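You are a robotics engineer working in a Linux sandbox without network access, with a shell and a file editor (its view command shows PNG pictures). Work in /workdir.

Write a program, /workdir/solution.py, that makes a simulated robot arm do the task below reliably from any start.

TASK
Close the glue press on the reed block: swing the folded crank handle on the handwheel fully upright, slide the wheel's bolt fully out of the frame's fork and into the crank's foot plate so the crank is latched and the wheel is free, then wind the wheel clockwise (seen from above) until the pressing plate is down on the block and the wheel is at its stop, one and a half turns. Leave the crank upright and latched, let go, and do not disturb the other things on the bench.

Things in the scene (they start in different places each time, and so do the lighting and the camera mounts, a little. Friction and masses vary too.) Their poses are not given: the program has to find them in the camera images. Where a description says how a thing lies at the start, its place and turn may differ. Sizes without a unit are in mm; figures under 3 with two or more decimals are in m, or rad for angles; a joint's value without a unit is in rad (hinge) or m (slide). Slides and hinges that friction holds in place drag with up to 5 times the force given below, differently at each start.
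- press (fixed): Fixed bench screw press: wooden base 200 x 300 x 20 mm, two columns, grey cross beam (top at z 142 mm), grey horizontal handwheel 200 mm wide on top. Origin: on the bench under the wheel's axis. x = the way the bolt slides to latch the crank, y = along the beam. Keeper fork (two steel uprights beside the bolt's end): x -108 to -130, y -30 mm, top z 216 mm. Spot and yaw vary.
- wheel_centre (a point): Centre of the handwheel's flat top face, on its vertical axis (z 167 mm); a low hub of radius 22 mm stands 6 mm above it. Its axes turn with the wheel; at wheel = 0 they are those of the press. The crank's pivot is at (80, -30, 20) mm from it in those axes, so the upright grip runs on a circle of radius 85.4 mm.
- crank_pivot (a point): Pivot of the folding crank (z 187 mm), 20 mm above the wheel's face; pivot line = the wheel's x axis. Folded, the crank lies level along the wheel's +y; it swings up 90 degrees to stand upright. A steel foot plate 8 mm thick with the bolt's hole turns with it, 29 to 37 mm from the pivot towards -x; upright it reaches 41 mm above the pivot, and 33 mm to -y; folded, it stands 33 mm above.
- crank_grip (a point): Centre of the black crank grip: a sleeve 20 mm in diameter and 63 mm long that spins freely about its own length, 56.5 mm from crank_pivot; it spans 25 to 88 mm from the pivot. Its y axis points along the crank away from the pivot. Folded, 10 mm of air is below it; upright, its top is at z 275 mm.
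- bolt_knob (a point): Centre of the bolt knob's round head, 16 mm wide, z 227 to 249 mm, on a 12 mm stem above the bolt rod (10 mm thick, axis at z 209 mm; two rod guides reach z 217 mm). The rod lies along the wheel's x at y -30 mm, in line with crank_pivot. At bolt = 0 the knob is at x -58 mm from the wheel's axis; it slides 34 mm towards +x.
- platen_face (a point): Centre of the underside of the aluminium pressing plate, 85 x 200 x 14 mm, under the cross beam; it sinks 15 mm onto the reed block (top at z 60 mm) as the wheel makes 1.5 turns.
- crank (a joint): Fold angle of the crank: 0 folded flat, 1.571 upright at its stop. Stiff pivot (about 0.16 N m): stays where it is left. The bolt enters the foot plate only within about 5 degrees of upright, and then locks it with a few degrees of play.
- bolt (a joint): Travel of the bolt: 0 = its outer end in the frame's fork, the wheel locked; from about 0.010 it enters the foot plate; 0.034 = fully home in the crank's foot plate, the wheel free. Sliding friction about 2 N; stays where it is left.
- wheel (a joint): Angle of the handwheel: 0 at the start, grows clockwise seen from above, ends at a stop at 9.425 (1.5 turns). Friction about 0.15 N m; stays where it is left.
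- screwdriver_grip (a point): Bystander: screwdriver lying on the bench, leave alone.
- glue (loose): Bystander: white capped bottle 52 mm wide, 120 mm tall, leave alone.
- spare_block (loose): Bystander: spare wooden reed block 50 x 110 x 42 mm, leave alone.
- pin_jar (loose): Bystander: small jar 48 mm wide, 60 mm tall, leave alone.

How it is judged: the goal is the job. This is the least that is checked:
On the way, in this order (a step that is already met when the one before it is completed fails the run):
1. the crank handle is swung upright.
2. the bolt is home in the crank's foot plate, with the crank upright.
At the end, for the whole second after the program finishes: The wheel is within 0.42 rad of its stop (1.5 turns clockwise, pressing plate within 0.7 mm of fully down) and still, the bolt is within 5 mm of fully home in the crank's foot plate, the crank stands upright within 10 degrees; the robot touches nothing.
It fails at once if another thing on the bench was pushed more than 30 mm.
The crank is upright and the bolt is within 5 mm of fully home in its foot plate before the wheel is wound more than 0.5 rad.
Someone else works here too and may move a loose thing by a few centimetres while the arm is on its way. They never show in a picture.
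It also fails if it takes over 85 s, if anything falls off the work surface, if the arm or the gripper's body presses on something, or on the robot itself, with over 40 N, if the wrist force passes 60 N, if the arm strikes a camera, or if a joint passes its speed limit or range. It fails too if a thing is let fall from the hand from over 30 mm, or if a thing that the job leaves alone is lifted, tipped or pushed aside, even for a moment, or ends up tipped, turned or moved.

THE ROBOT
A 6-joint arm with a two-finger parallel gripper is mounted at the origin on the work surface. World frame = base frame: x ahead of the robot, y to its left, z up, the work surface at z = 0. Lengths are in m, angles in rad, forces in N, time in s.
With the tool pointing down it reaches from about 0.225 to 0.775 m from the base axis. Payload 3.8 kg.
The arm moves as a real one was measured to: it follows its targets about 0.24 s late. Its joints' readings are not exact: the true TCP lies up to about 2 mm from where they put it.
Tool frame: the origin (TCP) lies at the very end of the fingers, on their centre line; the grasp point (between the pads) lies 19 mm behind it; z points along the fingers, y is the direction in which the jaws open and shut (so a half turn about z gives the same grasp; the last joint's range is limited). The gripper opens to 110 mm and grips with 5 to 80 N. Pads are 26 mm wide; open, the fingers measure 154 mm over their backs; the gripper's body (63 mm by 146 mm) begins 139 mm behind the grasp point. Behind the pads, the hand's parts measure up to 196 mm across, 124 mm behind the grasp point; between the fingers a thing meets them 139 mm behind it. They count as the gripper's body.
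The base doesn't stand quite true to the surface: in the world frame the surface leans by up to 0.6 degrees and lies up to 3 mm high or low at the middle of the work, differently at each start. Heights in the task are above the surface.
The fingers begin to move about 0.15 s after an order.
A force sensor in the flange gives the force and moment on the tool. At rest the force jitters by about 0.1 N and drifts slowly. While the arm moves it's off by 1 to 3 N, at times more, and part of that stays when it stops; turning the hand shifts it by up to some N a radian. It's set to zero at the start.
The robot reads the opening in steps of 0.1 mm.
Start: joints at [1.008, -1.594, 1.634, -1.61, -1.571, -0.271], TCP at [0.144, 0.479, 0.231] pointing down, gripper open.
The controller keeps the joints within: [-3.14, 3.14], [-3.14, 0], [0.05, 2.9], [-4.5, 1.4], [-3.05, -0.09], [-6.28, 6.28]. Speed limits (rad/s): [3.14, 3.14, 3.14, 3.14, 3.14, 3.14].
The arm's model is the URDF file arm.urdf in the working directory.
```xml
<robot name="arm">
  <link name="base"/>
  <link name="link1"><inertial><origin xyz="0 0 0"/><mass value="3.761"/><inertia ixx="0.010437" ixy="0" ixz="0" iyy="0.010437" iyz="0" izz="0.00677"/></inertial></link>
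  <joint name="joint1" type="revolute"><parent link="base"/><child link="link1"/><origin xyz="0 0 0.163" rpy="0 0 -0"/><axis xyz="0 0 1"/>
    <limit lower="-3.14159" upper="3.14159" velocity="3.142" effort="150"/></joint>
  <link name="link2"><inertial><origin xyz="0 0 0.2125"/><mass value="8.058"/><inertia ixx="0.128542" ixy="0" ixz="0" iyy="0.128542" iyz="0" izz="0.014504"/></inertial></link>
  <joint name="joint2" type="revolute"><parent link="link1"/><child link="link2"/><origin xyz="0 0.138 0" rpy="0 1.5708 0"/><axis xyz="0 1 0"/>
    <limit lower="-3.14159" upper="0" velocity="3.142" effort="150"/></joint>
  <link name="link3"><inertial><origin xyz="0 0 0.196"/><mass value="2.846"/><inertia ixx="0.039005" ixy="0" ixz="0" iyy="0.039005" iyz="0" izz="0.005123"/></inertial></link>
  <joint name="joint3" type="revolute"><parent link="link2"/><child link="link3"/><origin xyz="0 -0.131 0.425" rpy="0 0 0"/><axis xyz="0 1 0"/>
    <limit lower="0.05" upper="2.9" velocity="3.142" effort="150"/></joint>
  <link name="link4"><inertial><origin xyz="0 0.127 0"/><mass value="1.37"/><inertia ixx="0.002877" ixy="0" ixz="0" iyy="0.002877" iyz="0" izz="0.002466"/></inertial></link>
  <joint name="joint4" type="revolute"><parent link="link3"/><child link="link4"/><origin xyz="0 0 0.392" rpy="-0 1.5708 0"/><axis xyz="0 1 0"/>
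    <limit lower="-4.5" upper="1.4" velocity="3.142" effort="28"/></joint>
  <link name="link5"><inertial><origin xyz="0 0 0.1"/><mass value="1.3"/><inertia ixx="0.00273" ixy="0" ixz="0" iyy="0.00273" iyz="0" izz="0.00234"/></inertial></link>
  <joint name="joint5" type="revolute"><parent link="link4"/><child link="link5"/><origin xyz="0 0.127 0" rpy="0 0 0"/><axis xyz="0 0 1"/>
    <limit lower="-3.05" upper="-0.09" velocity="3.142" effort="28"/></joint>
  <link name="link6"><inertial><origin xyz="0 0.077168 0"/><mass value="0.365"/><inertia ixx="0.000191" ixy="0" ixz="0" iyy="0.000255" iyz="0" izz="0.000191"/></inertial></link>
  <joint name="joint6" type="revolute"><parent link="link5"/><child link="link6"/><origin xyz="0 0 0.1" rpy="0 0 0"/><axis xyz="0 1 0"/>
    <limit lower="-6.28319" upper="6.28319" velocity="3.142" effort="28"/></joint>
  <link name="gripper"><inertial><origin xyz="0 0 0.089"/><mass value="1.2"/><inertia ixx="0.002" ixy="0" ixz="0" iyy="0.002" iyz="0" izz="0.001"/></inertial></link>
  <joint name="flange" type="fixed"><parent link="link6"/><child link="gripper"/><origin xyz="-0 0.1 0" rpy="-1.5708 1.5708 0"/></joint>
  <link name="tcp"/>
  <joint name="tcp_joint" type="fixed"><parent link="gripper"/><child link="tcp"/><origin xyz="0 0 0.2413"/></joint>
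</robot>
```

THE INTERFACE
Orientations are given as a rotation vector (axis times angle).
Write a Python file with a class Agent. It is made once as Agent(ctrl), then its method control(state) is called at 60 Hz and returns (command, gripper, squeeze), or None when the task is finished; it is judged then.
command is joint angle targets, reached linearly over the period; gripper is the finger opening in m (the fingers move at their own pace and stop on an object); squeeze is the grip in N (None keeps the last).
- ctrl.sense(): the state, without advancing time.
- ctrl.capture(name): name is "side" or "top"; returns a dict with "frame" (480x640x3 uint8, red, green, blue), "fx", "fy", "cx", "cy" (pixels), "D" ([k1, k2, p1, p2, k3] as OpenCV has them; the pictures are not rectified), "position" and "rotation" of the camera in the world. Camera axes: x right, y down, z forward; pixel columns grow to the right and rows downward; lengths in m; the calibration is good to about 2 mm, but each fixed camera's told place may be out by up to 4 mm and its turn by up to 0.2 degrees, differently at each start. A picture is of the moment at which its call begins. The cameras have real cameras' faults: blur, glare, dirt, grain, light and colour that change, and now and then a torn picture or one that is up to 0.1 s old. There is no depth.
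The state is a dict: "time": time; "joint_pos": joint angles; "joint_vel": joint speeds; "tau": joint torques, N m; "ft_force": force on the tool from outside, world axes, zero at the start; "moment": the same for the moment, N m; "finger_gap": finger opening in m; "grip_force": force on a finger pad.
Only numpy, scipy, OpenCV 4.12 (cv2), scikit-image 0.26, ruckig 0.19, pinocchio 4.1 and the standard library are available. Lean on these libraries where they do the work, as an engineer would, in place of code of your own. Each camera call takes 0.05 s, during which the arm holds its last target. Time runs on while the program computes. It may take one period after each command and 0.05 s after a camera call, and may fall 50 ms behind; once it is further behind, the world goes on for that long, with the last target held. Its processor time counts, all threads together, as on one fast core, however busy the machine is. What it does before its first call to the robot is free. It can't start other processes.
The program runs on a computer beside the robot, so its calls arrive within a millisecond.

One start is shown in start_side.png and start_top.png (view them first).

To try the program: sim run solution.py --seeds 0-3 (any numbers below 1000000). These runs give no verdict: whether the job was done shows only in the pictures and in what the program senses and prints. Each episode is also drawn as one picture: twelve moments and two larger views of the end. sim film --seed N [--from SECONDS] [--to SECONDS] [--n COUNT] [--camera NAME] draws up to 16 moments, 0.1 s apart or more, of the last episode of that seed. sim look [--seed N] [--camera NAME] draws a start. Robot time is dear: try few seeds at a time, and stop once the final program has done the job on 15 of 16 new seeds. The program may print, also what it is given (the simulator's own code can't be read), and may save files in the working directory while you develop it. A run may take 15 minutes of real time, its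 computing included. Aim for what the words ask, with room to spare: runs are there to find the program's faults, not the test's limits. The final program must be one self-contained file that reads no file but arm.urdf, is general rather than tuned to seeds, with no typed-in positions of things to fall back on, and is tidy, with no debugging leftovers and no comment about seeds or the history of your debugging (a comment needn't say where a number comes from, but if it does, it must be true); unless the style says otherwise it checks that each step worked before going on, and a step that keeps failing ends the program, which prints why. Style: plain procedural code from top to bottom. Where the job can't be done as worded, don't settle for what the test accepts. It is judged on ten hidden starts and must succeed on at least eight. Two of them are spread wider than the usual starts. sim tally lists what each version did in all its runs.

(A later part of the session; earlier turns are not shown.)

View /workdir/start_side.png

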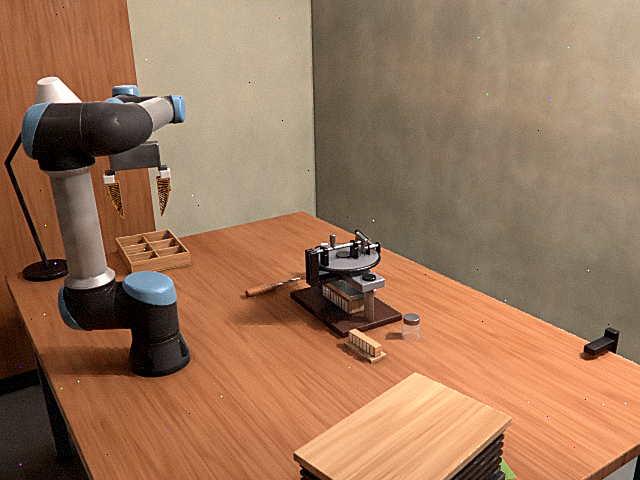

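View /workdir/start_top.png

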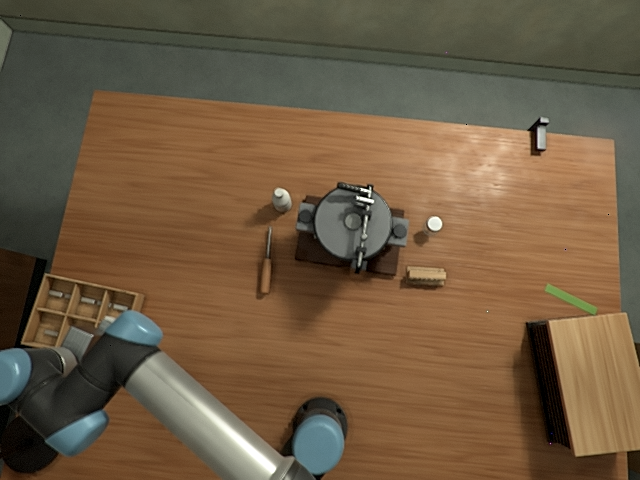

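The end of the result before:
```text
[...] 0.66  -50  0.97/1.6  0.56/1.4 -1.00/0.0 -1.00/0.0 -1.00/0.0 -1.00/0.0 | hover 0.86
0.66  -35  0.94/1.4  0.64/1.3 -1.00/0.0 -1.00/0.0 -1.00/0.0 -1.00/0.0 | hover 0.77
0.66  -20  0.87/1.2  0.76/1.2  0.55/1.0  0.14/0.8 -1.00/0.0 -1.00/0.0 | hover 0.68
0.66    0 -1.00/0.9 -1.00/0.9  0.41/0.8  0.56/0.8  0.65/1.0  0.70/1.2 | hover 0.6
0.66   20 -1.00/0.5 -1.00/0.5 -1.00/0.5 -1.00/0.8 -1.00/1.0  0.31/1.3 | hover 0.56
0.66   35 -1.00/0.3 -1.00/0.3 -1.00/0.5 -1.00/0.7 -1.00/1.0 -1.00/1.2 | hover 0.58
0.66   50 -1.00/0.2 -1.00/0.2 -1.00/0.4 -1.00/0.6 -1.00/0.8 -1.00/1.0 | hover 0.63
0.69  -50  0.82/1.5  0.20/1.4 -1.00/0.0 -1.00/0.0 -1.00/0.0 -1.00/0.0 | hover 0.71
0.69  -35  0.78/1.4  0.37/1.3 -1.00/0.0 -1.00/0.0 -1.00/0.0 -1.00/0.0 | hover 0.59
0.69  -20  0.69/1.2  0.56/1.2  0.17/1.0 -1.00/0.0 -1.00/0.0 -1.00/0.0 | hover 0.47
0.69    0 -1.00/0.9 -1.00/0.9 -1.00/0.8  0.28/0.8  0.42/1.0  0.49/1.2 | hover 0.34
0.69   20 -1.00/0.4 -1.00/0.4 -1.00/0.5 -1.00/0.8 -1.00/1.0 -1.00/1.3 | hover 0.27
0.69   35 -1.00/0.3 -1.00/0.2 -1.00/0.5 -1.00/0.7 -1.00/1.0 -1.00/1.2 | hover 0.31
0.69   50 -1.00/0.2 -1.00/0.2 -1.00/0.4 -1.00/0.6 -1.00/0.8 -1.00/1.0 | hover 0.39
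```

```bash
cd /workdir; cat > dev/head.txt <<'E'
"""Close the glue press: raise the crank, latch it with the bolt, wind the wheel to its stop.

The top camera finds the press, and three light touches correct that estimate in z, y and x.
Each part is then driven along its own path until the force sensor feels its end stop, and the
place of that stop shows whether the step worked.

The steps are generators that yield once per control period; close_press() is the whole job.
"""
from types import SimpleNamespace

import cv2
import numpy as np
import pinocchio as pin
import ruckig
from scipy.ndimage import map_coordinates
from scipy.optimize import minimize
from scipy.spatial.transform import Rotation

DT = 1 / 60
MM = 0.001
X, Y, Z = np.eye(3)
TRIES = 3

# The press, in its own frame, with the wheel at 0.
FACE_Z = 167 * MM
PIVOT = np.array([80, -30, 187]) * MM
KNOB = np.array([-58, -30, 238]) * MM
GRIP_WIDTH = 20 * MM
KNOB_WIDTH = 16 * MM
UPRIGHT = np.pi / 2
BOLT_TRAVEL = 34 * MM
WHEEL_TRAVEL = 3 * np.pi

# How the hand works on it.
TOUCH_SPOT = np.array([-10 * MM, 58 * MM, FACE_Z])   # a bare part of the wheel's face
KNOB_HOLD = KNOB - 12 * MM * Z                       # fingertips 9 mm above the rod guides
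SWING_RADIUS = 68 * MM     # from the pivot to where the crank is held while it is raised
SWING_DEPTH = 10 * MM      # how far the fingertips reach past the crank's axis there
WIND_HOLD = PIVOT + 54 * MM * Z                      # fingertips 13 mm above the foot plate
OVER_KNOB = 263 * MM       # fingertip heights that clear the knob and the upright crank
OVER_CRANK = 288 * MM
OPEN = 50 * MM
LIGHT, FIRM = 5, 40        # squeeze, N
STOP_FORCE = 19            # N; the stiffest joint drags with up to 12 N at the hand
OVERLOAD = 45              # N

MODEL = pin.buildModelFromUrdf("arm.urdf")
DATA = MODEL.createData()
TCP = MODEL.getFrameId("tcp")


class Failure(Exception):
    """A step cannot be completed; the message says why."""


# ---------------------------------------------------------------- finding the press

E
cat > dev/tail.txt <<'E'


def find_press(ctrl):
    """The press's frame in the world, as the top camera sees it."""
    for _ in range(TRIES):
        (x, y, yaw), score = fit_press([ctrl.capture("top") for _ in range(5)])
        if score > 0.3:
            print(f"press seen at ({x:.3f}, {y:.3f}), yaw {yaw:.3f}, fit {score:.2f}")
            return pin.SE3(pin.exp3(yaw * Z), np.array([x, y, 0]))
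    raise Failure(f"the press is not to be seen in the top pictures (fit {score:.2f})")


# ---------------------------------------------------------------- moving the arm
# Poses, positions and forces are in the press's frame unless a name says otherwise.

def forward(joints):
    pin.framesForwardKinematics(MODEL, DATA, joints)
    return DATA.oMf[TCP].copy()


def inverse(world_pose, joints):
    for _ in range(60):
        error = pin.log6(forward(joints).actInv(world_pose)).vector
        if np.linalg.norm(error) < 1e-6:
            return joints
        step = np.linalg.solve(pin.computeFrameJacobian(MODEL, DATA, joints, TCP), error)
        joints = joints + step * min(1, 0.2 / np.abs(step).max())
    raise Failure(f"the arm cannot reach {world_pose.translation.round(3)}")


def hand(position, jaws=X, lean=0.0):
    """Tool pose, pointing down, with the jaws along an axis; lean tips the wrist towards +y."""
    down = np.column_stack([np.cross(jaws, -Z), jaws, -Z])
    return pin.SE3(pin.exp3(-lean * X) @ down, np.array(position))


def commanded(arm):
    return arm.press.actInv(forward(arm.joints))


def measured(arm):
    return arm.press.actInv(forward(arm.state["joint_pos"]))


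def force(arm):
    return (arm.state["ft_force"] - arm.force_zero) @ arm.press.rotation


def command(arm, pose):
    """Send a tool pose for one period."""
    if np.linalg.norm(force(arm)) > OVERLOAD:
        raise Failure(f"the hand met a force of over {OVERLOAD} N")
    joints = inverse(arm.press * pose, arm.joints)
    if np.abs(joints - arm.joints).max() > 2.8 * DT:
        raise Failure("the path needs a joint to turn too fast")
    arm.joints = joints
    yield


def wait(seconds):
    for _ in range(round(seconds / DT)):
        yield


def ramp(start, end, speed, accel):
    """One value per period along a smooth move from start to end."""
    plan = ruckig.InputParameter(1)
    plan.current_position, plan.target_position = [start], [end]
    plan.max_velocity, plan.max_acceleration, plan.max_jerk = [speed], [accel], [10 * accel]
    trajectory = ruckig.Trajectory(1)
    ruckig.Ruckig(1).calculate(plan, trajectory)
    for tick in range(1, int(trajectory.duration / DT) + 2):
        yield trajectory.at_time(min(tick * DT, trajectory.duration))[0][0]


def move(arm, goal, speed=0.2):
    """Go to a pose in a straight line; a radian of turn is timed like 0.13 m of travel."""
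    start = commanded(arm)
    shift = goal.translation - start.translation
    turn = pin.log3(start.rotation.T @ goal.rotation)
    length = max(np.linalg.norm(shift), 0.13 * np.linalg.norm(turn), 1e-6)
    for share in ramp(0, 1, speed / length, 0.8 / length):
        yield from command(arm, pin.SE3(start.rotation @ pin.exp3(share * turn),
                                        start.translation + share * shift))


def at_height(pose, z):
    return pin.SE3(pose.rotation, np.r_[pose.translation[:2], z])


def hop(arm, goal, height):
    """Rise to a height, cross over and come straight down on the goal."""
    for pose in (at_height(commanded(arm), height), at_height(goal, height), goal):
        yield from move(arm, pose)


def travel(arm, goal):
    """Rise clear of everything on the bench and swing over to the goal in joint space."""
    yield from move(arm, at_height(commanded(arm), goal.translation[2]))
    start = arm.joints
    here, there = forward(start).translation, (arm.press * goal).translation
    facing = start + np.eye(6)[0] * (np.arctan2(there[1], there[0]) - np.arctan2(here[1], here[0]))
    change = inverse(arm.press * goal, facing) - start
    span = np.abs(change).max()
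    for share in ramp(0, 1, 1.2 / span, 2.5 / span):
        arm.joints = start + share * change
        yield


def zero_force(arm):
    """Let the free hand come to rest and take the sensor's reading as zero."""
    yield from wait(0.5)
    readings = []
    for _ in range(8):
        readings.append(arm.state["ft_force"])
        yield
    arm.force_zero = np.mean(readings, axis=0)


def push(arm, path, start, end, speed, limit=STOP_FORCE):
    """Follow path(s) from start to end; stop and return True if resisted by more than limit."""
    for s in ramp(start, end, speed, 5 * speed):
        pose = path(s)
        ahead = path(s + 1e-4).translation - pose.translation
        if -force(arm) @ ahead / np.linalg.norm(ahead) > limit:
            return True
        yield from command(arm, pose)
    return False


def close_jaws(arm, squeeze):
    arm.opening, arm.squeeze = 0.0, squeeze
    yield from wait(0.5)


def check_held(arm, width, name):
    gap = arm.state["finger_gap"]
    if not width - 8 * MM < gap < width + 4 * MM:
        raise Failure(f"the {name} is not between the fingers (gap {gap / MM:.1f} mm)")


def grasp(arm, width, name):
    yield from close_jaws(arm, FIRM)
    check_held(arm, width, name)


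def release(arm):
    arm.opening = OPEN
    yield from wait(0.45)
    if arm.state["finger_gap"] < OPEN - 10 * MM:
        raise Failure("the fingers do not open")


def ease_off(arm):
    """Take the strain out of the arm after pushing against a stop, and let go."""
    yield from move(arm, measured(arm))
    yield from release(arm)


# ---------------------------------------------------------------- feeling where the press is

def shift_press(arm, axis, distance):
    arm.press = arm.press * pin.SE3(np.eye(3), axis * distance)


def feel_height(arm):
    """Touch the wheel's face with the closed fingers."""
    def path(depth):
        return hand(TOUCH_SPOT - depth * Z, jaws=-Y)

    arm.opening = 0.0
    yield from travel(arm, at_height(path(0), OVER_CRANK))
    yield from move(arm, path(-10 * MM))
    yield from zero_force(arm)
    if not (yield from push(arm, path, -10 * MM, 12 * MM, 7 * MM, limit=3)):
        raise Failure("the wheel's face is not where the camera saw it")
    error = measured(arm).translation[2] - FACE_Z
    print(f"wheel face felt {error / MM:+.1f} mm off in z")
    shift_press(arm, Z, error)


def feel_centre(arm, axis, width, name):
    """Pinch a part lightly, give way until it lies centred, and move the press's frame with it."""
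    yield from zero_force(arm)
    pose = commanded(arm)
    expected = pose.translation @ axis
    yield from close_jaws(arm, LIGHT)
    balanced = 0
    for _ in range(round(5 / DT)):
        side_force = force(arm) @ axis
        pose.translation += axis * side_force * 0.6 * MM * DT
        yield from command(arm, pose)
        balanced = balanced + 1 if abs(side_force) < 1.5 else 0
        if balanced >= 12:
            break
    else:
        raise Failure(f"the hand does not come to rest on the {name}")
    check_held(arm, width, name)
    error = measured(arm).translation @ axis - expected
    print(f"{name} felt {error / MM:+.1f} mm off")
    shift_press(arm, axis, error)


def feel_knob(arm):
    yield from move(arm, at_height(commanded(arm), OVER_KNOB))
    arm.opening = OPEN
    yield from hop(arm, hand(KNOB_HOLD, jaws=-Y), OVER_KNOB)
    yield from feel_centre(arm, Y, KNOB_WIDTH, "bolt knob")
    yield from release(arm)


# ---------------------------------------------------------------- the crank

def on_crank(angle, lean):
    """Tool pose that holds the grip with the crank at a fold angle."""
    pose = hand(PIVOT + SWING_RADIUS * (np.cos(angle) * Y + np.sin(angle) * Z), lean=lean)
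    return pose * pin.SE3(np.eye(3), SWING_DEPTH * Z)


def crank_angle(arm):
    _, y, z = measured(arm).act(-SWING_DEPTH * Z) - PIVOT
    return np.arctan2(z, y)


def raise_crank(arm):
    """Bring the crank nearly upright in two strokes, the hand turning with it.

    The hand leans only to the robot's side, where the arm has reach to spare.
    """
    stroke = np.radians(41)
    robot_side = arm.press.inverse().translation[1]
    first_lean = stroke if robot_side > 0 else 0.0
    yield from hop(arm, at_height(on_crank(0, 0), OVER_KNOB - 30 * MM), OVER_KNOB)
    yield from move(arm, at_height(on_crank(0, first_lean), 215 * MM))
    yield from move(arm, on_crank(0, first_lean))
    yield from feel_centre(arm, X, GRIP_WIDTH, "crank grip")
    for start in (0, stroke):
        yield from move(arm, on_crank(start, first_lean))
        yield from wait(0.3)
        yield from grasp(arm, GRIP_WIDTH, "crank grip")
        for turned in ramp(0, stroke, 0.6, 1.5):
            yield from command(arm, on_crank(start + turned, first_lean - turned))
        yield from wait(0.4)
        check_held(arm, GRIP_WIDTH, "crank grip")
        yield from release(arm)
    return 2 * stroke


def seat_crank(arm, angle):
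    """Take the nearly upright crank from above and push it against its stop."""
    for _ in range(TRIES):
        yield from move(arm, on_crank(angle, 0))
        yield from zero_force(arm)
        yield from grasp(arm, GRIP_WIDTH, "crank grip")
        stopped = yield from push(arm, lambda a: on_crank(a, 0), angle, UPRIGHT + 0.3, 0.13)
        reached = crank_angle(arm)
        yield from ease_off(arm)
        print(f"crank pushed to {np.degrees(reached):.1f} degrees, stop felt: {stopped}")
        if stopped and reached > UPRIGHT - np.radians(4):
            return
    raise Failure("the crank does not come to its upright stop")


# ---------------------------------------------------------------- the bolt

def on_knob(slid):
    return hand(KNOB_HOLD + slid * X)


def slide_bolt(arm):
    """Slide the bolt to its stop; if it jams on the way, seat the crank again and retry."""
    slid = 0.0
    for _ in range(TRIES):
        yield from hop(arm, on_knob(slid), OVER_CRANK)
        yield from zero_force(arm)
        yield from grasp(arm, KNOB_WIDTH, "bolt knob")
        stopped = yield from push(arm, on_knob, slid, BOLT_TRAVEL + 14 * MM, 11 * MM)
        slid = (measured(arm).translation - KNOB_HOLD) @ X
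        print(f"bolt pushed to {slid / MM:.1f} mm, stop felt: {stopped}")
        if stopped and slid > BOLT_TRAVEL - 2 * MM:
            yield from ease_off(arm)
            return
        slid = max(slid - 6 * MM, 0)
        yield from move(arm, on_knob(slid), speed=0.03)
        yield from wait(0.3)
        yield from release(arm)
        angle = UPRIGHT - np.radians(6)
        yield from hop(arm, on_crank(angle, 0), OVER_CRANK)
        yield from seat_crank(arm, angle)
    raise Failure("the bolt does not slide home into the foot plate")


# ---------------------------------------------------------------- the wheel

def on_wheel(angle):
    """Tool pose that holds the upright grip; the sleeve spins, so the hand need not turn."""
    return hand(pin.exp3(-angle * Z) @ WIND_HOLD)


def wheel_angle(arm, near):
    """The wheel's angle according to the hand's place, in the turn closest to a known angle."""
    known, now = on_wheel(near).translation[:2], measured(arm).translation[:2]
    return near - np.angle(complex(*now) / complex(*known))


def crank_round(arm, start, end, speed):
    """Wind from start to end; stop and return True if the wheel resists.

    The press's frame gives way to radial and vertical force, so it settles on the true circle.
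    """
    for angle in ramp(start, end, speed, 1.0):
        arm.wound = angle
        outward = measured(arm).translation * (1, 1, 0)
        outward /= np.linalg.norm(outward)
        load = force(arm)
        if load @ np.cross(Z, outward) > STOP_FORCE:
            return True
        for axis in (outward, Z):
            shift_press(arm, axis, load @ axis * 0.25 * MM * DT)
        yield from command(arm, on_wheel(angle))
    return False


def wind_wheel(arm):
    """Wind briskly to just short of the stop, then creep up to it."""
    creep_from = WHEEL_TRAVEL - 0.12
    angle = 0.0
    yield from hop(arm, on_wheel(angle), OVER_CRANK)
    for _ in range(TRIES):
        yield from zero_force(arm)
        yield from grasp(arm, GRIP_WIDTH, "crank grip")
        stopped = yield from crank_round(arm, angle, max(angle, creep_from), 0.8)
        if not stopped:
            stopped = yield from crank_round(arm, arm.wound, WHEEL_TRAVEL + 0.25, 0.11)
        check_held(arm, GRIP_WIDTH, "crank grip")
        angle = wheel_angle(arm, arm.wound)
        print(f"wheel wound to {angle:.3f} rad, stop felt: {stopped}")
        yield from ease_off(arm)
        if stopped and angle > WHEEL_TRAVEL - 0.06:
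            return
        yield from move(arm, on_wheel(angle))
    raise Failure("the wheel does not come to its stop")


# ---------------------------------------------------------------- the job

def close_press(ctrl, arm):
    try:
        arm.press = find_press(ctrl)
        yield from feel_height(arm)
        yield from feel_knob(arm)
        angle = yield from raise_crank(arm)
        yield from seat_crank(arm, angle)
        yield from slide_bolt(arm)
        yield from wind_wheel(arm)
        yield from move(arm, at_height(commanded(arm), OVER_CRANK + 20 * MM))
        print("done: crank upright and latched, wheel at its stop")
    except Failure as failure:
        print(f"giving up: {failure}")
        arm.joints, arm.opening = arm.state["joint_pos"], OPEN
    yield from wait(0.6)


class Agent:
    def __init__(self, ctrl):
        state = ctrl.sense()
        self.arm = SimpleNamespace(state=state, joints=np.array(state["joint_pos"]),
                                   opening=state["finger_gap"], squeeze=LIGHT,
                                   force_zero=np.zeros(3), press=None, wound=0.0)
        self.steps = close_press(ctrl, self.arm)

    def control(self, state):
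        self.arm.state = state
        for _ in self.steps:
            return self.arm.joints, self.arm.opening, self.arm.squeeze
        return None
E
(cat dev/head.txt; sed -n '/#BEGIN/,/#END/p' dev/vis.py | grep -v '^#BEGIN\|^#END'; cat dev/tail.txt) > solution.py
cat > dev/logged.py <<'E'
import sys,pickle,time;sys.path.insert(0,'/workdir')
import numpy as np
import solution as S
class Agent(S.Agent):
    def __init__(s,c):
        s.c=c;s.log=[];s.first={n:[c.capture(n)] for n in('top','side')};super().__init__(c)
    def control(s,st):
        r=super().control(st);a=s.arm
        g=s.steps;names=[]
        while g is not None and getattr(g,'gi_frame',None):names.append(g.gi_code.co_name);g=g.gi_yieldfrom
        if a.press is not None:
            s.log.append((st['time'],'/'.join(names[1:3]),S.commanded(a).translation.copy(),S.measured(a).translation.copy(),S.force(a),st['finger_gap'],st['grip_force'],a.press.translation.copy(),st['joint_pos'].copy()))
        if r is None:
            last={n:[s.c.capture(n) for _ in range(3)] for n in('top','side')}
            fn='/workdir/dev/data/r_%d.pkl'%(time.time()*1000);print(fn)
            pickle.dump(dict(log=s.log,first=s.first,last=last,press=a.press.homogeneous),open(fn,'wb'))
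        return r
E
cat > dev/show.py <<'E'
import pickle,sys,glob,numpy as np
np.set_printoptions(formatter={'float':lambda v:'%6.1f'%v},linewidth=200)
f=sys.argv[1] if sys.argv[1]!='-' else sorted(glob.glob('dev/data/r_*'))[-1]
L=pickle.load(open(f,'rb'))['log'];t0,t1,n=map(float,sys.argv[2:5])
for i,l in enumerate(L):
    if i%n==0 and t0<=l[0]<=t1: print('%5.2f %-24s'%l[:2],l[2]*1e3,l[3]*1e3,l[4],'%.1f %.1f'%(l[5]*1e3,l[6]))
E
sim run dev/logged.py --seeds 0; python dev/show.py - 9 85 15
```

```text
seed 0: ran (58.3 s, 0.32 s of it while the program computed)
  peaks (forces smoothed over 0.04 s; joint_speed as a share of its limit): {'wrist_N': 32.31, 'joint_speed': 0.44}
  printed:
    press seen at (0.569, 0.053), yaw 0.113, fit 0.53
    wheel face felt +3.9 mm off in z
    bolt knob felt -0.9 mm off
    crank grip felt -2.7 mm off
    crank pushed to 93.0 degrees, stop felt: True
    bolt pushed to 33.8 mm, stop felt: True
    wheel wound to 9.455 rad, stop felt: True
    done: crank upright and latched, wheel at its stop
    /workdir/dev/data/r_1799217343040.pkl
seed 0 drawn, picture: /workdir/pics/film_14_0.png
1 run
 9.17 feel_knob/hop            [ -58.0  -30.0  253.7] [ -55.9  -26.7  262.8] [  -0.0   -0.2    0.1] 50.1 0.0
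 9.42 feel_knob/hop            [ -58.0  -30.0  227.0] [ -57.5  -29.6  249.4] [  -0.2   -0.3    0.7] 50.1 0.0
 9.67 feel_knob/feel_centre    [ -58.0  -30.0  226.0] [ -58.0  -29.9  230.8] [  -0.5   -0.7    0.1] 50.1 0.0
 9.92 feel_knob/feel_centre    [ -58.0  -30.0  226.0] [ -58.0  -30.0  226.6] [  -0.2    0.1    0.1] 50.1 0.0
10.17 feel_knob/feel_centre    [ -58.0  -30.0  226.0] [ -58.0  -30.0  226.1] [  -0.4    0.2    0.2] 50.1 0.0
10.42 feel_knob/feel_centre    [ -58.0  -30.0  226.0] [ -58.0  -30.0  226.0] [  -0.2   -0.0    0.4] 24.1 0.0
10.67 feel_knob/feel_centre    [ -58.0  -30.0  226.0] [ -58.2  -30.6  226.0] [  -1.6   -3.8    0.1] 14.3 5.0
10.92 feel_knob/feel_centre    [ -58.0  -30.6  226.0] [ -58.2  -30.7  226.0] [  -1.6   -3.0    0.2] 14.2 5.0
11.17 feel_knob/feel_centre    [ -58.0  -30.9  226.0] [ -58.2  -30.8  226.0] [  -2.2   -1.1    0.4] 14.1 5.0
11.42 feel_knob/release        [ -58.0  -30.0  226.0] [ -58.2  -30.0  226.0] [  -2.1   -0.4    0.4] 14.1 5.0
11.67 feel_knob/release        [ -58.0  -30.0  226.0] [ -58.0  -30.0  226.0] [  -0.3    0.2   -0.1] 47.2 0.0
11.92 raise_crank/hop          [ -58.0  -30.0  229.1] [ -58.0  -30.0  226.0] [   0.1    0.3   -0.3] 49.9 0.0
12.17 raise_crank/hop          [ -58.0  -30.0  258.0] [ -58.1  -30.0  233.7] [  -0.2    0.0   -1.9] 50.1 0.0
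12.42 raise_crank/hop          [ -57.5  -29.8  263.0] [ -57.8  -30.1  255.2] [  -0.8    1.1   -0.4] 50.1 0.0
12.67 raise_crank/hop          [ -36.6  -19.5  263.0] [ -54.9  -28.6  261.9] [  -1.6   -0.9   -0.8] 50.1 0.0
12.92 raise_crank/hop          [  -2.8   -2.8  263.0] [ -33.8  -18.4  263.2] [   0.1   -3.6   -1.1] 50.1 0.0
13.17 raise_crank/hop          [  31.0   13.8  263.0] [  -2.0   -2.9  263.4] [   2.0   -6.2    0.6] 50.1 0.0
13.42 raise_crank/hop          [  64.6   30.4  263.0] [  31.5   13.6  263.5] [   6.9   -7.7   -0.0] 50.1 0.0
13.67 raise_crank/hop          [  80.0   38.0  263.0] [  63.1   29.2  263.3] [  10.6   -9.4   -0.3] 50.1 0.0
13.92 raise_crank/hop          [  80.0   38.0  253.8] [  77.3   36.5  262.8] [  11.0  -10.0   -0.3] 50.1 0.0
14.17 raise_crank/hop          [  80.0   38.0  233.2] [  79.8   37.8  250.3] [  12.0   -8.9    0.7] 50.1 0.0
14.42 raise_crank/move         [  80.0   37.3  231.2] [  80.0   37.9  236.1] [  12.4   -9.8   -0.2] 50.1 0.0
14.67 raise_crank/move         [  80.0   34.1  222.4] [  79.3   35.9  229.1] [  11.9  -10.7    2.1] 50.1 0.0
14.92 raise_crank/move         [  80.0   31.6  215.4] [  77.3   31.9  217.5] [  11.8   -9.6    3.5] 50.1 0.0
15.17 raise_crank/move         [  80.0   31.4  211.9] [  78.5   31.2  214.0] [  11.3   -6.7    6.5] 50.1 0.0
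15.42 raise_crank/move         [  80.0   31.4  183.8] [  80.0   31.5  207.2] [  11.4   -8.0    8.6] 50.1 0.0
15.67 raise_crank/feel_centre  [  80.0   31.4  179.5] [  80.0   31.5  186.6] [  12.9   -7.7    6.2] 50.1 0.0
15.92 raise_crank/feel_centre  [  80.0   31.4  179.5] [  80.0   31.4  180.4] [  12.0   -7.5    7.0] 50.1 0.0
16.17 raise_crank/feel_centre  [  80.0   31.4  179.5] [  80.0   31.4  179.6] [  12.1   -7.5    7.3] 50.1 0.0
16.42 raise_crank/feel_centre  [  80.0   31.4  179.5] [  80.0   31.4  179.5] [  -0.0   -0.4    0.1] 40.9 0.0
16.67 raise_crank/feel_centre  [  80.0   31.4  179.5] [  79.2   31.4  179.0] [  -9.7   -0.5    0.1] 21.2 5.0
16.92 raise_crank/feel_centre  [  78.7   31.4  179.5] [  79.0   31.4  179.0] [  -9.7   -0.5    0.2] 20.8 5.0
17.17 raise_crank/feel_centre  [  77.5   31.4  179.5] [  78.1   31.4  179.1] [  -5.8   -0.9   -0.5] 19.6 5.0
17.42 raise_crank/feel_centre  [  77.1   31.4  179.5] [  77.4   31.5  179.2] [  -0.0   -0.8   -2.5] 19.5 5.0
17.67 raise_crank/wait         [  80.0   31.4  179.5] [  80.0   31.5  179.2] [   1.6   -0.9   -2.4] 19.5 5.0
17.92 raise_crank/wait         [  80.0   31.4  179.5] [  80.0   31.5  179.2] [   1.4   -0.6   -2.4] 19.5 5.0
18.17 raise_crank/grasp        [  80.0   31.4  179.5] [  80.0   31.5  179.2] [   1.4   -0.1   -2.4] 17.8 40.0
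18.42 raise_crank/grasp        [  80.0   31.4  179.5] [  80.0   31.5  179.2] [   1.4   -0.4   -2.7] 17.8 40.0
18.67 raise_crank/command      [  80.0   31.6  181.3] [  80.0   31.5  179.2] [   1.2   -0.5   -3.6] 17.8 40.0
18.92 raise_crank/command      [  80.0   31.9  188.7] [  79.7   32.0  180.8] [   4.5    0.7   -9.3] 17.8 40.0
19.17 raise_crank/command      [  80.0   30.9  197.9] [  79.6   32.1  187.6] [   4.3    2.9   -8.6] 17.8 40.0
19.42 raise_crank/command      [  80.0   28.6  206.9] [  79.5   31.2  196.3] [   3.5    3.7   -9.8] 17.8 40.0
19.67 raise_crank/command      [  80.0   25.0  215.4] [  79.4   29.0  205.2] [   1.8    5.0  -10.9] 17.8 40.0
19.92 raise_crank/command      [  80.0   21.9  220.8] [  79.4   25.7  213.6] [   0.3    3.8  -10.5] 17.8 40.0
20.17 raise_crank/wait         [  80.0   21.3  221.6] [  79.4   22.9  219.0] [  -1.2    2.7  -13.2] 17.8 40.0
20.42 raise_crank/wait         [  80.0   21.3  221.6] [  79.4   22.1  220.4] [  -1.5    2.0  -15.2] 17.8 40.0
20.67 raise_crank/release      [  80.0   21.3  221.6] [  79.4   22.0  220.6] [  -0.9    1.8  -15.7] 17.8 40.0
20.92 raise_crank/release      [  80.0   21.3  221.6] [  80.0   21.3  221.6] [  -0.4   -1.6   -7.6] 49.5 0.0
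21.17 raise_crank/move         [  80.0   20.7  221.9] [  80.0   21.2  221.6] [   0.1   -2.2   -7.4] 50.1 0.0
21.42 raise_crank/move         [  80.0   17.4  223.1] [  79.3   19.3  220.6] [   0.2   -2.0   -5.3] 50.1 0.0
21.67 raise_crank/move         [  80.0   14.9  224.0] [  77.1   15.3  218.4] [   0.3   -0.3   -3.3] 50.1 0.0
21.92 raise_crank/wait         [  80.0   14.8  224.1] [  78.5   14.6  221.4] [  -0.0    0.4    0.1] 50.1 0.0
22.17 raise_crank/grasp        [  80.0   14.8  224.1] [  79.8   14.8  223.6] [  -0.2   -0.1   -0.5] 50.1 0.0
22.42 raise_crank/grasp        [  80.0   14.8  224.1] [  79.9   14.8  224.0] [  -1.3   -0.1   -0.1] 17.7 40.0
22.67 raise_crank/command      [  80.0   14.7  224.1] [  79.9   14.8  224.0] [  -1.7   -0.4   -0.4] 17.7 40.0
22.92 raise_crank/command      [  80.0   12.4  226.7] [  79.8   14.6  224.1] [  -0.5    1.6   -2.2] 17.7 40.0
23.17 raise_crank/command      [  80.0    6.5  232.2] [  79.7   12.8  226.0] [   0.5    7.7   -4.8] 17.7 40.0
23.42 raise_crank/command      [  80.0   -0.7  237.2] [  79.5    7.1  231.1] [  -0.0    9.7   -1.2] 17.7 40.0
23.67 raise_crank/command      [  80.0   -8.5  241.0] [  79.4    0.2  236.1] [  -4.1    9.6   -0.5] 17.7 40.0
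23.92 raise_crank/command      [  80.0  -16.4  243.5] [  79.3   -7.5  240.0] [  -3.9    7.4    0.1] 17.7 40.0
24.17 raise_crank/command      [  80.0  -20.3  244.3] [  79.2  -14.9  242.7] [  -6.2    6.7   -1.5] 17.7 40.0
24.42 raise_crank/wait         [  80.0  -20.5  244.3] [  79.2  -18.7  243.8] [  -7.0    5.6   -5.4] 17.7 40.0
24.67 raise_crank/wait         [  80.0  -20.5  244.3] [  79.2  -19.3  244.0] [  -7.3    6.0   -7.2] 17.7 40.0
24.92 raise_crank/release      [  80.0  -20.5  244.3] [  79.8  -20.2  244.2] [   0.1   -2.0   -7.5] 32.0 0.0
25.17 seat_crank/zero_force    [  80.0  -20.5  244.3] [  80.0  -20.5  244.3] [  -0.0   -1.7   -7.9] 49.9 0.0
25.42 seat_crank/zero_force    [  80.0  -20.5  244.3] [  80.0  -20.5  244.3] [   0.1   -1.7   -7.6] 50.1 0.0
25.67 seat_crank/zero_force    [  80.0  -20.5  244.3] [  80.0  -20.5  244.3] [   0.2   -1.9   -7.7] 50.1 0.0
25.92 seat_crank/grasp         [  80.0  -20.5  244.3] [  80.0  -20.5  244.3] [  -0.0    0.1   -0.2] 50.1 0.0
26.17 seat_crank/grasp         [  80.0  -20.5  244.3] [  79.3  -20.5  244.3] [  -7.0    0.5    2.6] 17.7 40.0
26.42 seat_crank/push          [  80.0  -20.7  244.4] [  79.3  -20.5  244.3] [  -6.6    0.2    2.2] 17.7 40.0
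26.67 seat_crank/push          [  80.0  -22.6  244.6] [  79.3  -20.6  244.3] [  -6.6    2.8    1.9] 17.7 40.0
26.92 seat_crank/push          [  80.0  -24.8  244.8] [  79.3  -21.4  244.4] [  -6.9    9.2    1.2] 17.7 40.0
27.17 seat_crank/push          [  80.0  -27.0  244.9] [  79.3  -22.8  244.5] [  -7.3   12.2    1.7] 17.7 40.0
27.42 seat_crank/push          [  80.0  -29.2  245.0] [  79.2  -24.7  244.7] [  -7.6   13.8    2.9] 17.7 40.0
27.67 seat_crank/push          [  80.0  -31.4  245.0] [  79.2  -26.8  244.9] [  -8.5   14.5    3.5] 17.7 40.0
27.92 seat_crank/push          [  80.0  -33.6  244.9] [  79.2  -29.0  244.9] [  -8.5   14.1    4.6] 17.7 40.0
28.17 seat_crank/push          [  80.0  -35.8  244.8] [  79.2  -31.2  245.0] [  -8.5   15.0    5.7] 17.7 40.0
28.42 seat_crank/push          [  80.0  -38.0  244.5] [  79.2  -33.3  244.9] [  -9.9   16.8    7.5] 17.7 40.0
28.67 seat_crank/ease_off      [  79.3  -33.7  244.9] [  79.2  -33.8  244.8] [  -9.1   20.7    7.6] 17.7 40.0
28.92 seat_crank/ease_off      [  79.2  -33.5  244.9] [  78.9  -32.8  245.0] [  -4.7    6.0    0.8] 19.4 4.0
29.17 seat_crank/ease_off      [  79.2  -33.5  244.9] [  79.3  -33.6  244.9] [   0.0   -0.5   -0.1] 49.7 0.0
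29.42 slide_bolt/hop           [  79.2  -33.5  258.5] [  79.2  -33.5  245.5] [   0.2   -0.5    0.0] 50.1 0.0
29.67 slide_bolt/hop           [  79.2  -33.5  287.0] [  79.4  -33.5  262.7] [   0.0   -0.1   -1.4] 50.1 0.0
29.92 slide_bolt/hop           [  74.9  -33.4  288.0] [  79.4  -33.6  283.0] [   0.4    0.3   -0.1] 50.1 0.0
30.17 slide_bolt/hop           [  34.2  -32.3  288.0] [  69.6  -33.3  287.2] [   1.7   -0.7    0.4] 50.1 0.0
30.42 slide_bolt/hop           [ -15.7  -31.1  288.0] [  31.8  -32.6  288.5] [   1.3   -0.9   -0.0] 50.1 0.0
30.67 slide_bolt/hop           [ -54.7  -30.1  288.0] [ -16.0  -31.5  288.9] [  -0.7   -0.6    0.6] 50.1 0.0
30.92 slide_bolt/hop           [ -58.0  -30.0  286.7] [ -49.1  -30.4  288.6] [  -0.4   -0.7   -0.0] 50.1 0.0
31.17 slide_bolt/hop           [ -58.0  -30.0  253.8] [ -56.6  -30.1  282.7] [  -0.0   -0.1    0.9] 50.1 0.0
31.42 slide_bolt/hop           [ -58.0  -30.0  226.4] [ -57.5  -30.1  252.2] [  -0.3   -1.1   -0.0] 50.1 0.0
31.67 slide_bolt/zero_force    [ -58.0  -30.0  226.0] [ -57.9  -30.0  230.7] [   0.4   -0.2   -0.1] 50.1 0.0
31.92 slide_bolt/zero_force    [ -58.0  -30.0  226.0] [ -58.0  -30.0  226.6] [   0.1   -0.1    0.2] 50.1 0.0
32.17 slide_bolt/grasp         [ -58.0  -30.0  226.0] [ -58.0  -30.0  226.1] [   0.0    0.1    0.2] 50.1 0.0
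32.42 slide_bolt/grasp         [ -58.0  -30.0  226.0] [ -57.7  -30.0  226.1] [   5.4   -0.0   -1.9] 12.7 32.9
32.67 slide_bolt/push          [ -58.0  -30.0  226.0] [ -57.6  -30.0  226.1] [   4.0    0.3   -1.2] 12.7 40.0
32.92 slide_bolt/push          [ -56.3  -30.0  226.0] [ -57.6  -29.9  226.1] [   1.4    0.4   -0.0] 12.7 40.0
33.17 slide_bolt/push          [ -53.6  -30.0  226.0] [ -56.7  -30.1  226.0] [  -7.0   -0.3    4.2] 12.7 40.0
33.42 slide_bolt/push          [ -50.8  -30.0  226.0] [ -54.2  -30.1  226.0] [  -7.6   -0.6    4.0] 12.7 40.0
33.67 slide_bolt/push          [ -48.1  -30.0  226.0] [ -51.4  -30.1  226.0] [  -7.4   -0.9    4.2] 12.7 40.0
33.92 slide_bolt/push          [ -45.3  -30.0  226.0] [ -48.7  -30.1  226.0] [  -7.8   -1.1    4.4] 12.7 40.0
34.17 slide_bolt/push          [ -42.6  -30.0  226.0] [ -45.9  -30.1  226.0] [  -8.0   -1.0    3.5] 12.7 40.0
34.42 slide_bolt/push          [ -39.8  -30.0  226.0] [ -43.2  -30.2  226.0] [  -8.1   -1.2    3.8] 12.7 40.0
34.67 slide_bolt/push          [ -37.1  -30.0  226.0] [ -40.4  -30.2  226.0] [  -7.4   -0.6    4.4] 12.7 40.0
34.92 slide_bolt/push          [ -34.3  -30.0  226.0] [ -37.7  -30.2  226.0] [  -7.7   -0.7    3.5] 12.7 40.0
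35.17 slide_bolt/push          [ -31.6  -30.0  226.0] [ -35.0  -30.2  226.0] [  -7.8   -1.0    3.3] 12.7 40.0
35.42 slide_bolt/push          [ -28.8  -30.0  226.0] [ -32.2  -30.2  226.0] [  -8.0   -1.4    3.4] 12.7 40.0
35.67 slide_bolt/push          [ -26.1  -30.0  226.0] [ -29.5  -30.2  226.0] [  -7.8   -1.4    3.8] 12.7 40.0
35.92 slide_bolt/push          [ -23.4  -30.0  226.0] [ -26.7  -30.2  226.0] [  -8.2   -1.3    4.0] 12.7 40.0
36.17 slide_bolt/push          [ -20.6  -30.0  226.0] [ -24.4  -30.4  226.0] [ -15.2   -2.4    7.6] 12.7 40.0
36.42 slide_bolt/ease_off      [ -24.2  -30.4  226.0] [ -24.0  -30.5  225.9] [ -29.2   -1.4   13.0] 12.7 40.0
36.67 slide_bolt/ease_off      [ -24.2  -30.4  226.0] [ -24.3  -30.6  226.1] [   0.2   -0.7   -0.6] 17.5 0.0
36.92 slide_bolt/ease_off      [ -24.2  -30.4  226.0] [ -24.1  -30.4  226.0] [  -0.1    0.1    0.1] 49.7 0.0
37.17 wind_wheel/hop           [ -24.2  -30.4  242.3] [ -24.3  -30.4  227.0] [  -0.4   -0.1   -0.7] 50.1 0.0
37.42 wind_wheel/hop           [ -24.2  -30.4  282.3] [ -24.1  -30.5  247.7] [   0.4    0.0   -0.9] 50.1 0.0
37.67 wind_wheel/hop           [ -23.5  -30.4  288.0] [ -23.8  -30.6  278.1] [  -0.2   -0.5    0.7] 50.1 0.0
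37.92 wind_wheel/hop           [   7.4  -30.3  288.0] [ -19.7  -30.4  286.7] [  -1.6   -0.2    0.3] 50.1 0.0
38.17 wind_wheel/hop           [  57.1  -30.1  288.0] [  11.6  -30.5  288.5] [  -1.5    0.4    1.2] 50.1 0.0
38.42 wind_wheel/hop           [  79.9  -30.0  288.0] [  55.4  -30.5  288.6] [  -0.1   -0.8    0.4] 50.1 0.0
38.67 wind_wheel/hop           [  80.0  -30.0  278.7] [  76.0  -30.1  287.8] [  -0.2    0.3   -0.5] 50.1 0.0
38.92 wind_wheel/hop           [  80.0  -30.0  244.9] [  79.7  -30.1  273.6] [  -0.0   -0.1    1.0] 50.1 0.0
39.17 wind_wheel/zero_force    [  80.0  -30.0  241.0] [  80.0  -30.0  248.8] [  -0.9    0.8   -1.0] 50.1 0.0
39.42 wind_wheel/zero_force    [  80.0  -30.0  241.0] [  80.0  -30.0  242.1] [  -0.3   -0.1   -0.0] 50.1 0.0
39.67 wind_wheel/zero_force    [  80.0  -30.0  241.0] [  80.0  -30.0  241.1] [  -0.2   -0.1    0.1] 50.1 0.0
39.92 wind_wheel/grasp         [  80.0  -30.0  241.0] [  80.0  -30.0  241.0] [   0.3    0.2   -0.1] 40.9 0.0
40.17 wind_wheel/grasp         [  80.0  -30.0  241.0] [  79.5  -30.0  241.0] [  -4.9    0.3    1.7] 17.9 40.0
40.42 wind_wheel/crank_round   [  79.6  -31.1  241.0] [  79.7  -30.2  240.9] [  -4.8    0.4    1.4] 17.9 40.0
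40.67 wind_wheel/crank_round   [  77.1  -36.9  241.0] [  79.3  -31.4  240.9] [  -1.4    2.8   -0.2] 17.9 40.0
40.92 wind_wheel/crank_round   [  71.4  -46.9  241.0] [  76.7  -37.3  240.9] [   0.7    2.3   -1.3] 17.9 40.0
41.17 wind_wheel/crank_round   [  61.2  -59.6  241.0] [  70.8  -47.4  241.0] [   2.3    1.3   -2.9] 17.9 40.0
41.42 wind_wheel/crank_round   [  48.2  -70.6  241.0] [  60.8  -59.5  241.1] [   3.8   -0.2   -3.5] 17.9 40.0
41.67 wind_wheel/crank_round   [  33.2  -78.7  241.0] [  47.9  -70.3  241.2] [   3.2   -0.9   -2.3] 17.9 40.0
41.92 wind_wheel/crank_round   [  16.9  -83.8  241.0] [  33.0  -78.5  241.2] [   2.6   -2.3   -1.3] 17.9 40.0
42.17 wind_wheel/crank_round   [  -0.1  -85.4  241.0] [  16.8  -83.5  241.2] [   2.8   -2.2   -1.1] 17.9 40.0
42.42 wind_wheel/crank_round   [ -17.1  -83.7  241.0] [  -0.1  -85.1  241.3] [   2.0   -2.3   -1.1] 17.9 40.0
42.67 wind_wheel/crank_round   [ -33.4  -78.7  241.0] [ -17.0  -83.4  241.3] [   2.3   -3.5   -0.1] 17.9 40.0
42.92 wind_wheel/crank_round   [ -48.3  -70.5  241.0] [ -33.1  -78.4  241.3] [   0.8   -3.5    0.0] 17.9 40.0
43.17 wind_wheel/crank_round   [ -61.4  -59.4  241.0] [ -48.0  -70.3  241.3] [   1.0   -3.0    0.9] 17.9 40.0
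43.42 wind_wheel/crank_round   [ -72.0  -46.1  241.0] [ -61.0  -59.3  241.2] [  -0.9   -4.3    1.3] 17.9 40.0
43.67 wind_wheel/crank_round   [ -79.7  -30.9  241.0] [ -71.5  -46.0  241.2] [  -1.4   -4.9    2.5] 17.9 40.0
43.92 wind_wheel/crank_round   [ -84.2  -14.4  241.0] [ -79.1  -30.8  241.1] [  -2.7   -4.1    2.7] 17.9 40.0
44.17 wind_wheel/crank_round   [ -85.4    2.6  241.0] [ -83.6  -14.4  241.0] [  -2.9   -2.5    3.4] 17.9 40.0
44.42 wind_wheel/crank_round   [ -83.2   19.5  241.0] [ -84.8    2.5  241.0] [  -4.3   -1.9    2.4] 17.9 40.0
44.67 wind_wheel/crank_round   [ -77.6   35.7  241.0] [ -82.6   19.3  241.0] [  -3.4   -1.9    2.4] 17.9 40.0
44.92 wind_wheel/crank_round   [ -69.0   50.4  241.0] [ -77.1   35.4  240.9] [  -4.0    0.2    1.4] 17.9 40.0
45.17 wind_wheel/crank_round   [ -57.6   63.1  241.0] [ -68.6   50.1  240.9] [  -4.7   -0.7    0.9] 17.9 40.0
45.42 wind_wheel/crank_round   [ -43.9   73.3  241.0] [ -57.3   62.7  240.9] [  -4.2    0.8    0.2] 17.9 40.0
45.67 wind_wheel/crank_round   [ -28.5   80.5  241.0] [ -43.7   73.0  241.0] [  -4.8    2.3    0.2] 17.9 40.0
45.92 wind_wheel/crank_round   [ -11.9   84.6  241.0] [ -28.4   80.3  241.0] [  -3.9    3.5    0.0] 17.9 40.0
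46.17 wind_wheel/crank_round   [   5.1   85.3  241.0] [ -11.9   84.4  241.0] [  -3.1    3.8    0.1] 17.9 40.0
46.42 wind_wheel/crank_round   [  21.9   82.6  241.0] [   5.0   85.1  241.1] [  -1.9    5.4   -1.3] 17.9 40.0
46.67 wind_wheel/crank_round   [  37.9   76.6  241.0] [  21.8   82.4  241.1] [  -1.8    5.0   -0.3] 17.9 40.0
46.92 wind_wheel/crank_round   [  52.4   67.5  241.0] [  37.7   76.5  241.1] [  -0.1    5.7   -0.2] 17.9 40.0
47.17 wind_wheel/crank_round   [  64.7   55.8  241.0] [  52.2   67.5  241.1] [   0.5    4.5   -0.7] 17.9 40.0
47.42 wind_wheel/crank_round   [  74.5   41.8  241.0] [  64.5   55.8  241.1] [   2.4    4.8   -0.1] 17.9 40.0
47.67 wind_wheel/crank_round   [  81.3   26.2  241.0] [  74.3   41.9  241.1] [   2.5    3.8   -1.3] 17.9 40.0
47.92 wind_wheel/crank_round   [  84.9    9.5  241.0] [  81.1   26.3  241.1] [   4.8    3.9   -1.6] 17.9 40.0
48.17 wind_wheel/crank_round   [  85.1   -7.6  241.0] [  84.6    9.6  241.1] [   4.3    1.9   -2.3] 17.9 40.0
48.42 wind_wheel/crank_round   [  81.9  -24.3  241.0] [  84.8   -7.5  241.2] [   5.6    1.8   -1.6] 17.9 40.0
48.67 wind_wheel/crank_round   [  75.4  -40.1  241.0] [  81.6  -24.2  241.1] [   4.9    0.6   -1.2] 17.9 40.0
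48.92 wind_wheel/crank_round   [  66.0  -54.3  241.0] [  75.1  -40.0  241.1] [   4.7   -0.5   -2.8] 17.9 40.0
49.17 wind_wheel/crank_round   [  53.8  -66.3  241.0] [  65.7  -54.2  241.2] [   3.8   -0.1   -1.6] 17.9 40.0
49.42 wind_wheel/crank_round   [  39.6  -75.7  241.0] [  53.7  -66.2  241.2] [   4.0   -1.8   -1.2] 17.9 40.0
49.67 wind_wheel/crank_round   [  23.8  -82.1  241.0] [  39.5  -75.6  241.2] [   3.9   -2.5   -1.6] 17.9 40.0
49.92 wind_wheel/crank_round   [   7.0  -85.2  241.0] [  23.7  -81.9  241.2] [   3.3   -2.3   -2.4] 17.9 40.0
50.17 wind_wheel/crank_round   [ -10.1  -84.8  241.0] [   7.0  -85.1  241.3] [   2.6   -2.9   -1.4] 17.9 40.0
50.42 wind_wheel/crank_round   [ -26.7  -81.2  241.0] [ -10.0  -84.8  241.3] [   1.7   -4.6   -1.1] 17.9 40.0
50.67 wind_wheel/crank_round   [ -42.3  -74.2  241.0] [ -26.6  -81.1  241.3] [   0.6   -3.3    0.7] 17.9 40.0
50.92 wind_wheel/crank_round   [ -56.2  -64.3  241.0] [ -42.1  -74.2  241.3] [  -1.1   -4.6    1.1] 17.9 40.0
51.17 wind_wheel/crank_round   [ -67.9  -51.9  241.0] [ -55.9  -64.3  241.3] [  -1.3   -5.3    1.7] 17.9 40.0
51.42 wind_wheel/crank_round   [ -76.8  -37.4  241.0] [ -67.5  -51.9  241.2] [  -2.8   -5.0    2.5] 17.9 40.0
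51.67 wind_wheel/crank_round   [ -82.7  -21.4  241.0] [ -76.4  -37.4  241.1] [  -4.3   -4.2    2.2] 17.9 40.0
51.92 wind_wheel/crank_round   [ -85.3   -4.6  241.0] [ -82.1  -21.4  241.1] [  -5.0   -3.7    3.1] 17.9 40.0
52.17 wind_wheel/crank_round   [ -85.0    9.0  241.0] [ -84.7   -5.0  241.0] [  -3.5   -2.6    2.3] 17.9 40.0
52.42 wind_wheel/crank_round   [ -83.7   17.3  241.0] [ -84.6    8.1  241.0] [  -2.3   -2.6    1.8] 17.9 40.0
52.67 wind_wheel/crank_round   [ -83.0   20.2  241.0] [ -83.6   16.3  241.0] [   0.1   -1.7   -0.6] 17.9 40.0
52.92 wind_wheel/crank_round   [ -82.8   20.9  241.0] [ -83.1   19.4  241.1] [   0.1   -2.5   -0.2] 17.9 40.0
53.17 wind_wheel/crank_round   [ -82.2   23.2  241.0] [ -82.8   20.9  241.1] [  -0.4   -2.2    0.6] 17.9 40.0
53.42 wind_wheel/crank_round   [ -81.6   25.4  241.0] [ -82.2   23.0  241.1] [  -1.1   -1.7    0.6] 17.9 40.0
53.67 wind_wheel/crank_round   [ -80.8   27.7  241.0] [ -81.6   25.2  241.0] [  -0.9   -1.9    0.5] 17.9 40.0
53.92 wind_wheel/crank_round   [ -80.0   29.9  241.0] [ -80.8   27.5  241.0] [  -1.2   -2.1    0.1] 17.9 40.0
54.17 wind_wheel/crank_round   [ -79.2   32.1  241.0] [ -80.1   29.7  241.0] [  -1.7   -2.5    0.5] 17.9 40.0
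54.42 wind_wheel/crank_round   [ -78.3   34.2  241.0] [ -79.3   31.6  241.0] [  -2.7   -5.2    1.0] 17.9 40.0
54.67 wind_wheel/crank_round   [ -77.3   36.4  241.0] [ -78.9   32.3  240.9] [  -8.5  -16.8    1.6] 17.9 40.0
54.92 wind_wheel/ease_off      [ -78.8   32.3  240.9] [ -78.7   32.4  240.9] [ -10.3  -19.8    2.1] 17.9 40.0
55.17 wind_wheel/ease_off      [ -78.8   32.3  240.9] [ -78.7   32.6  240.9] [   0.1   -0.1   -0.6] 32.1 0.0
55.42 move/command             [ -78.8   32.3  241.0] [ -78.8   32.4  240.9] [  -0.2   -0.1   -0.5] 49.9 0.0
55.67 move/command             [ -78.8   32.3  262.9] [ -78.9   32.3  242.9] [  -0.1   -0.6   -0.9] 50.1 0.0
55.92 move/command             [ -78.8   32.3  303.3] [ -78.6   32.3  267.9] [   0.4   -0.4   -1.3] 50.1 0.0
56.17 wait                     [ -78.8   32.3  308.0] [ -78.4   32.2  298.7] [  -0.2    0.3   -0.1] 50.1 0.0
56.42 wait                     [ -78.8   32.3  308.0] [ -78.7   32.3  306.7] [  -0.2   -0.3   -0.2] 50.1 0.0
56.67 wait                     [ -78.8   32.3  308.0] [ -78.8   32.3  307.8] [  -0.0    0.0   -0.4] 50.1 0.0
```

View /workdir/pics/film_14_0.png

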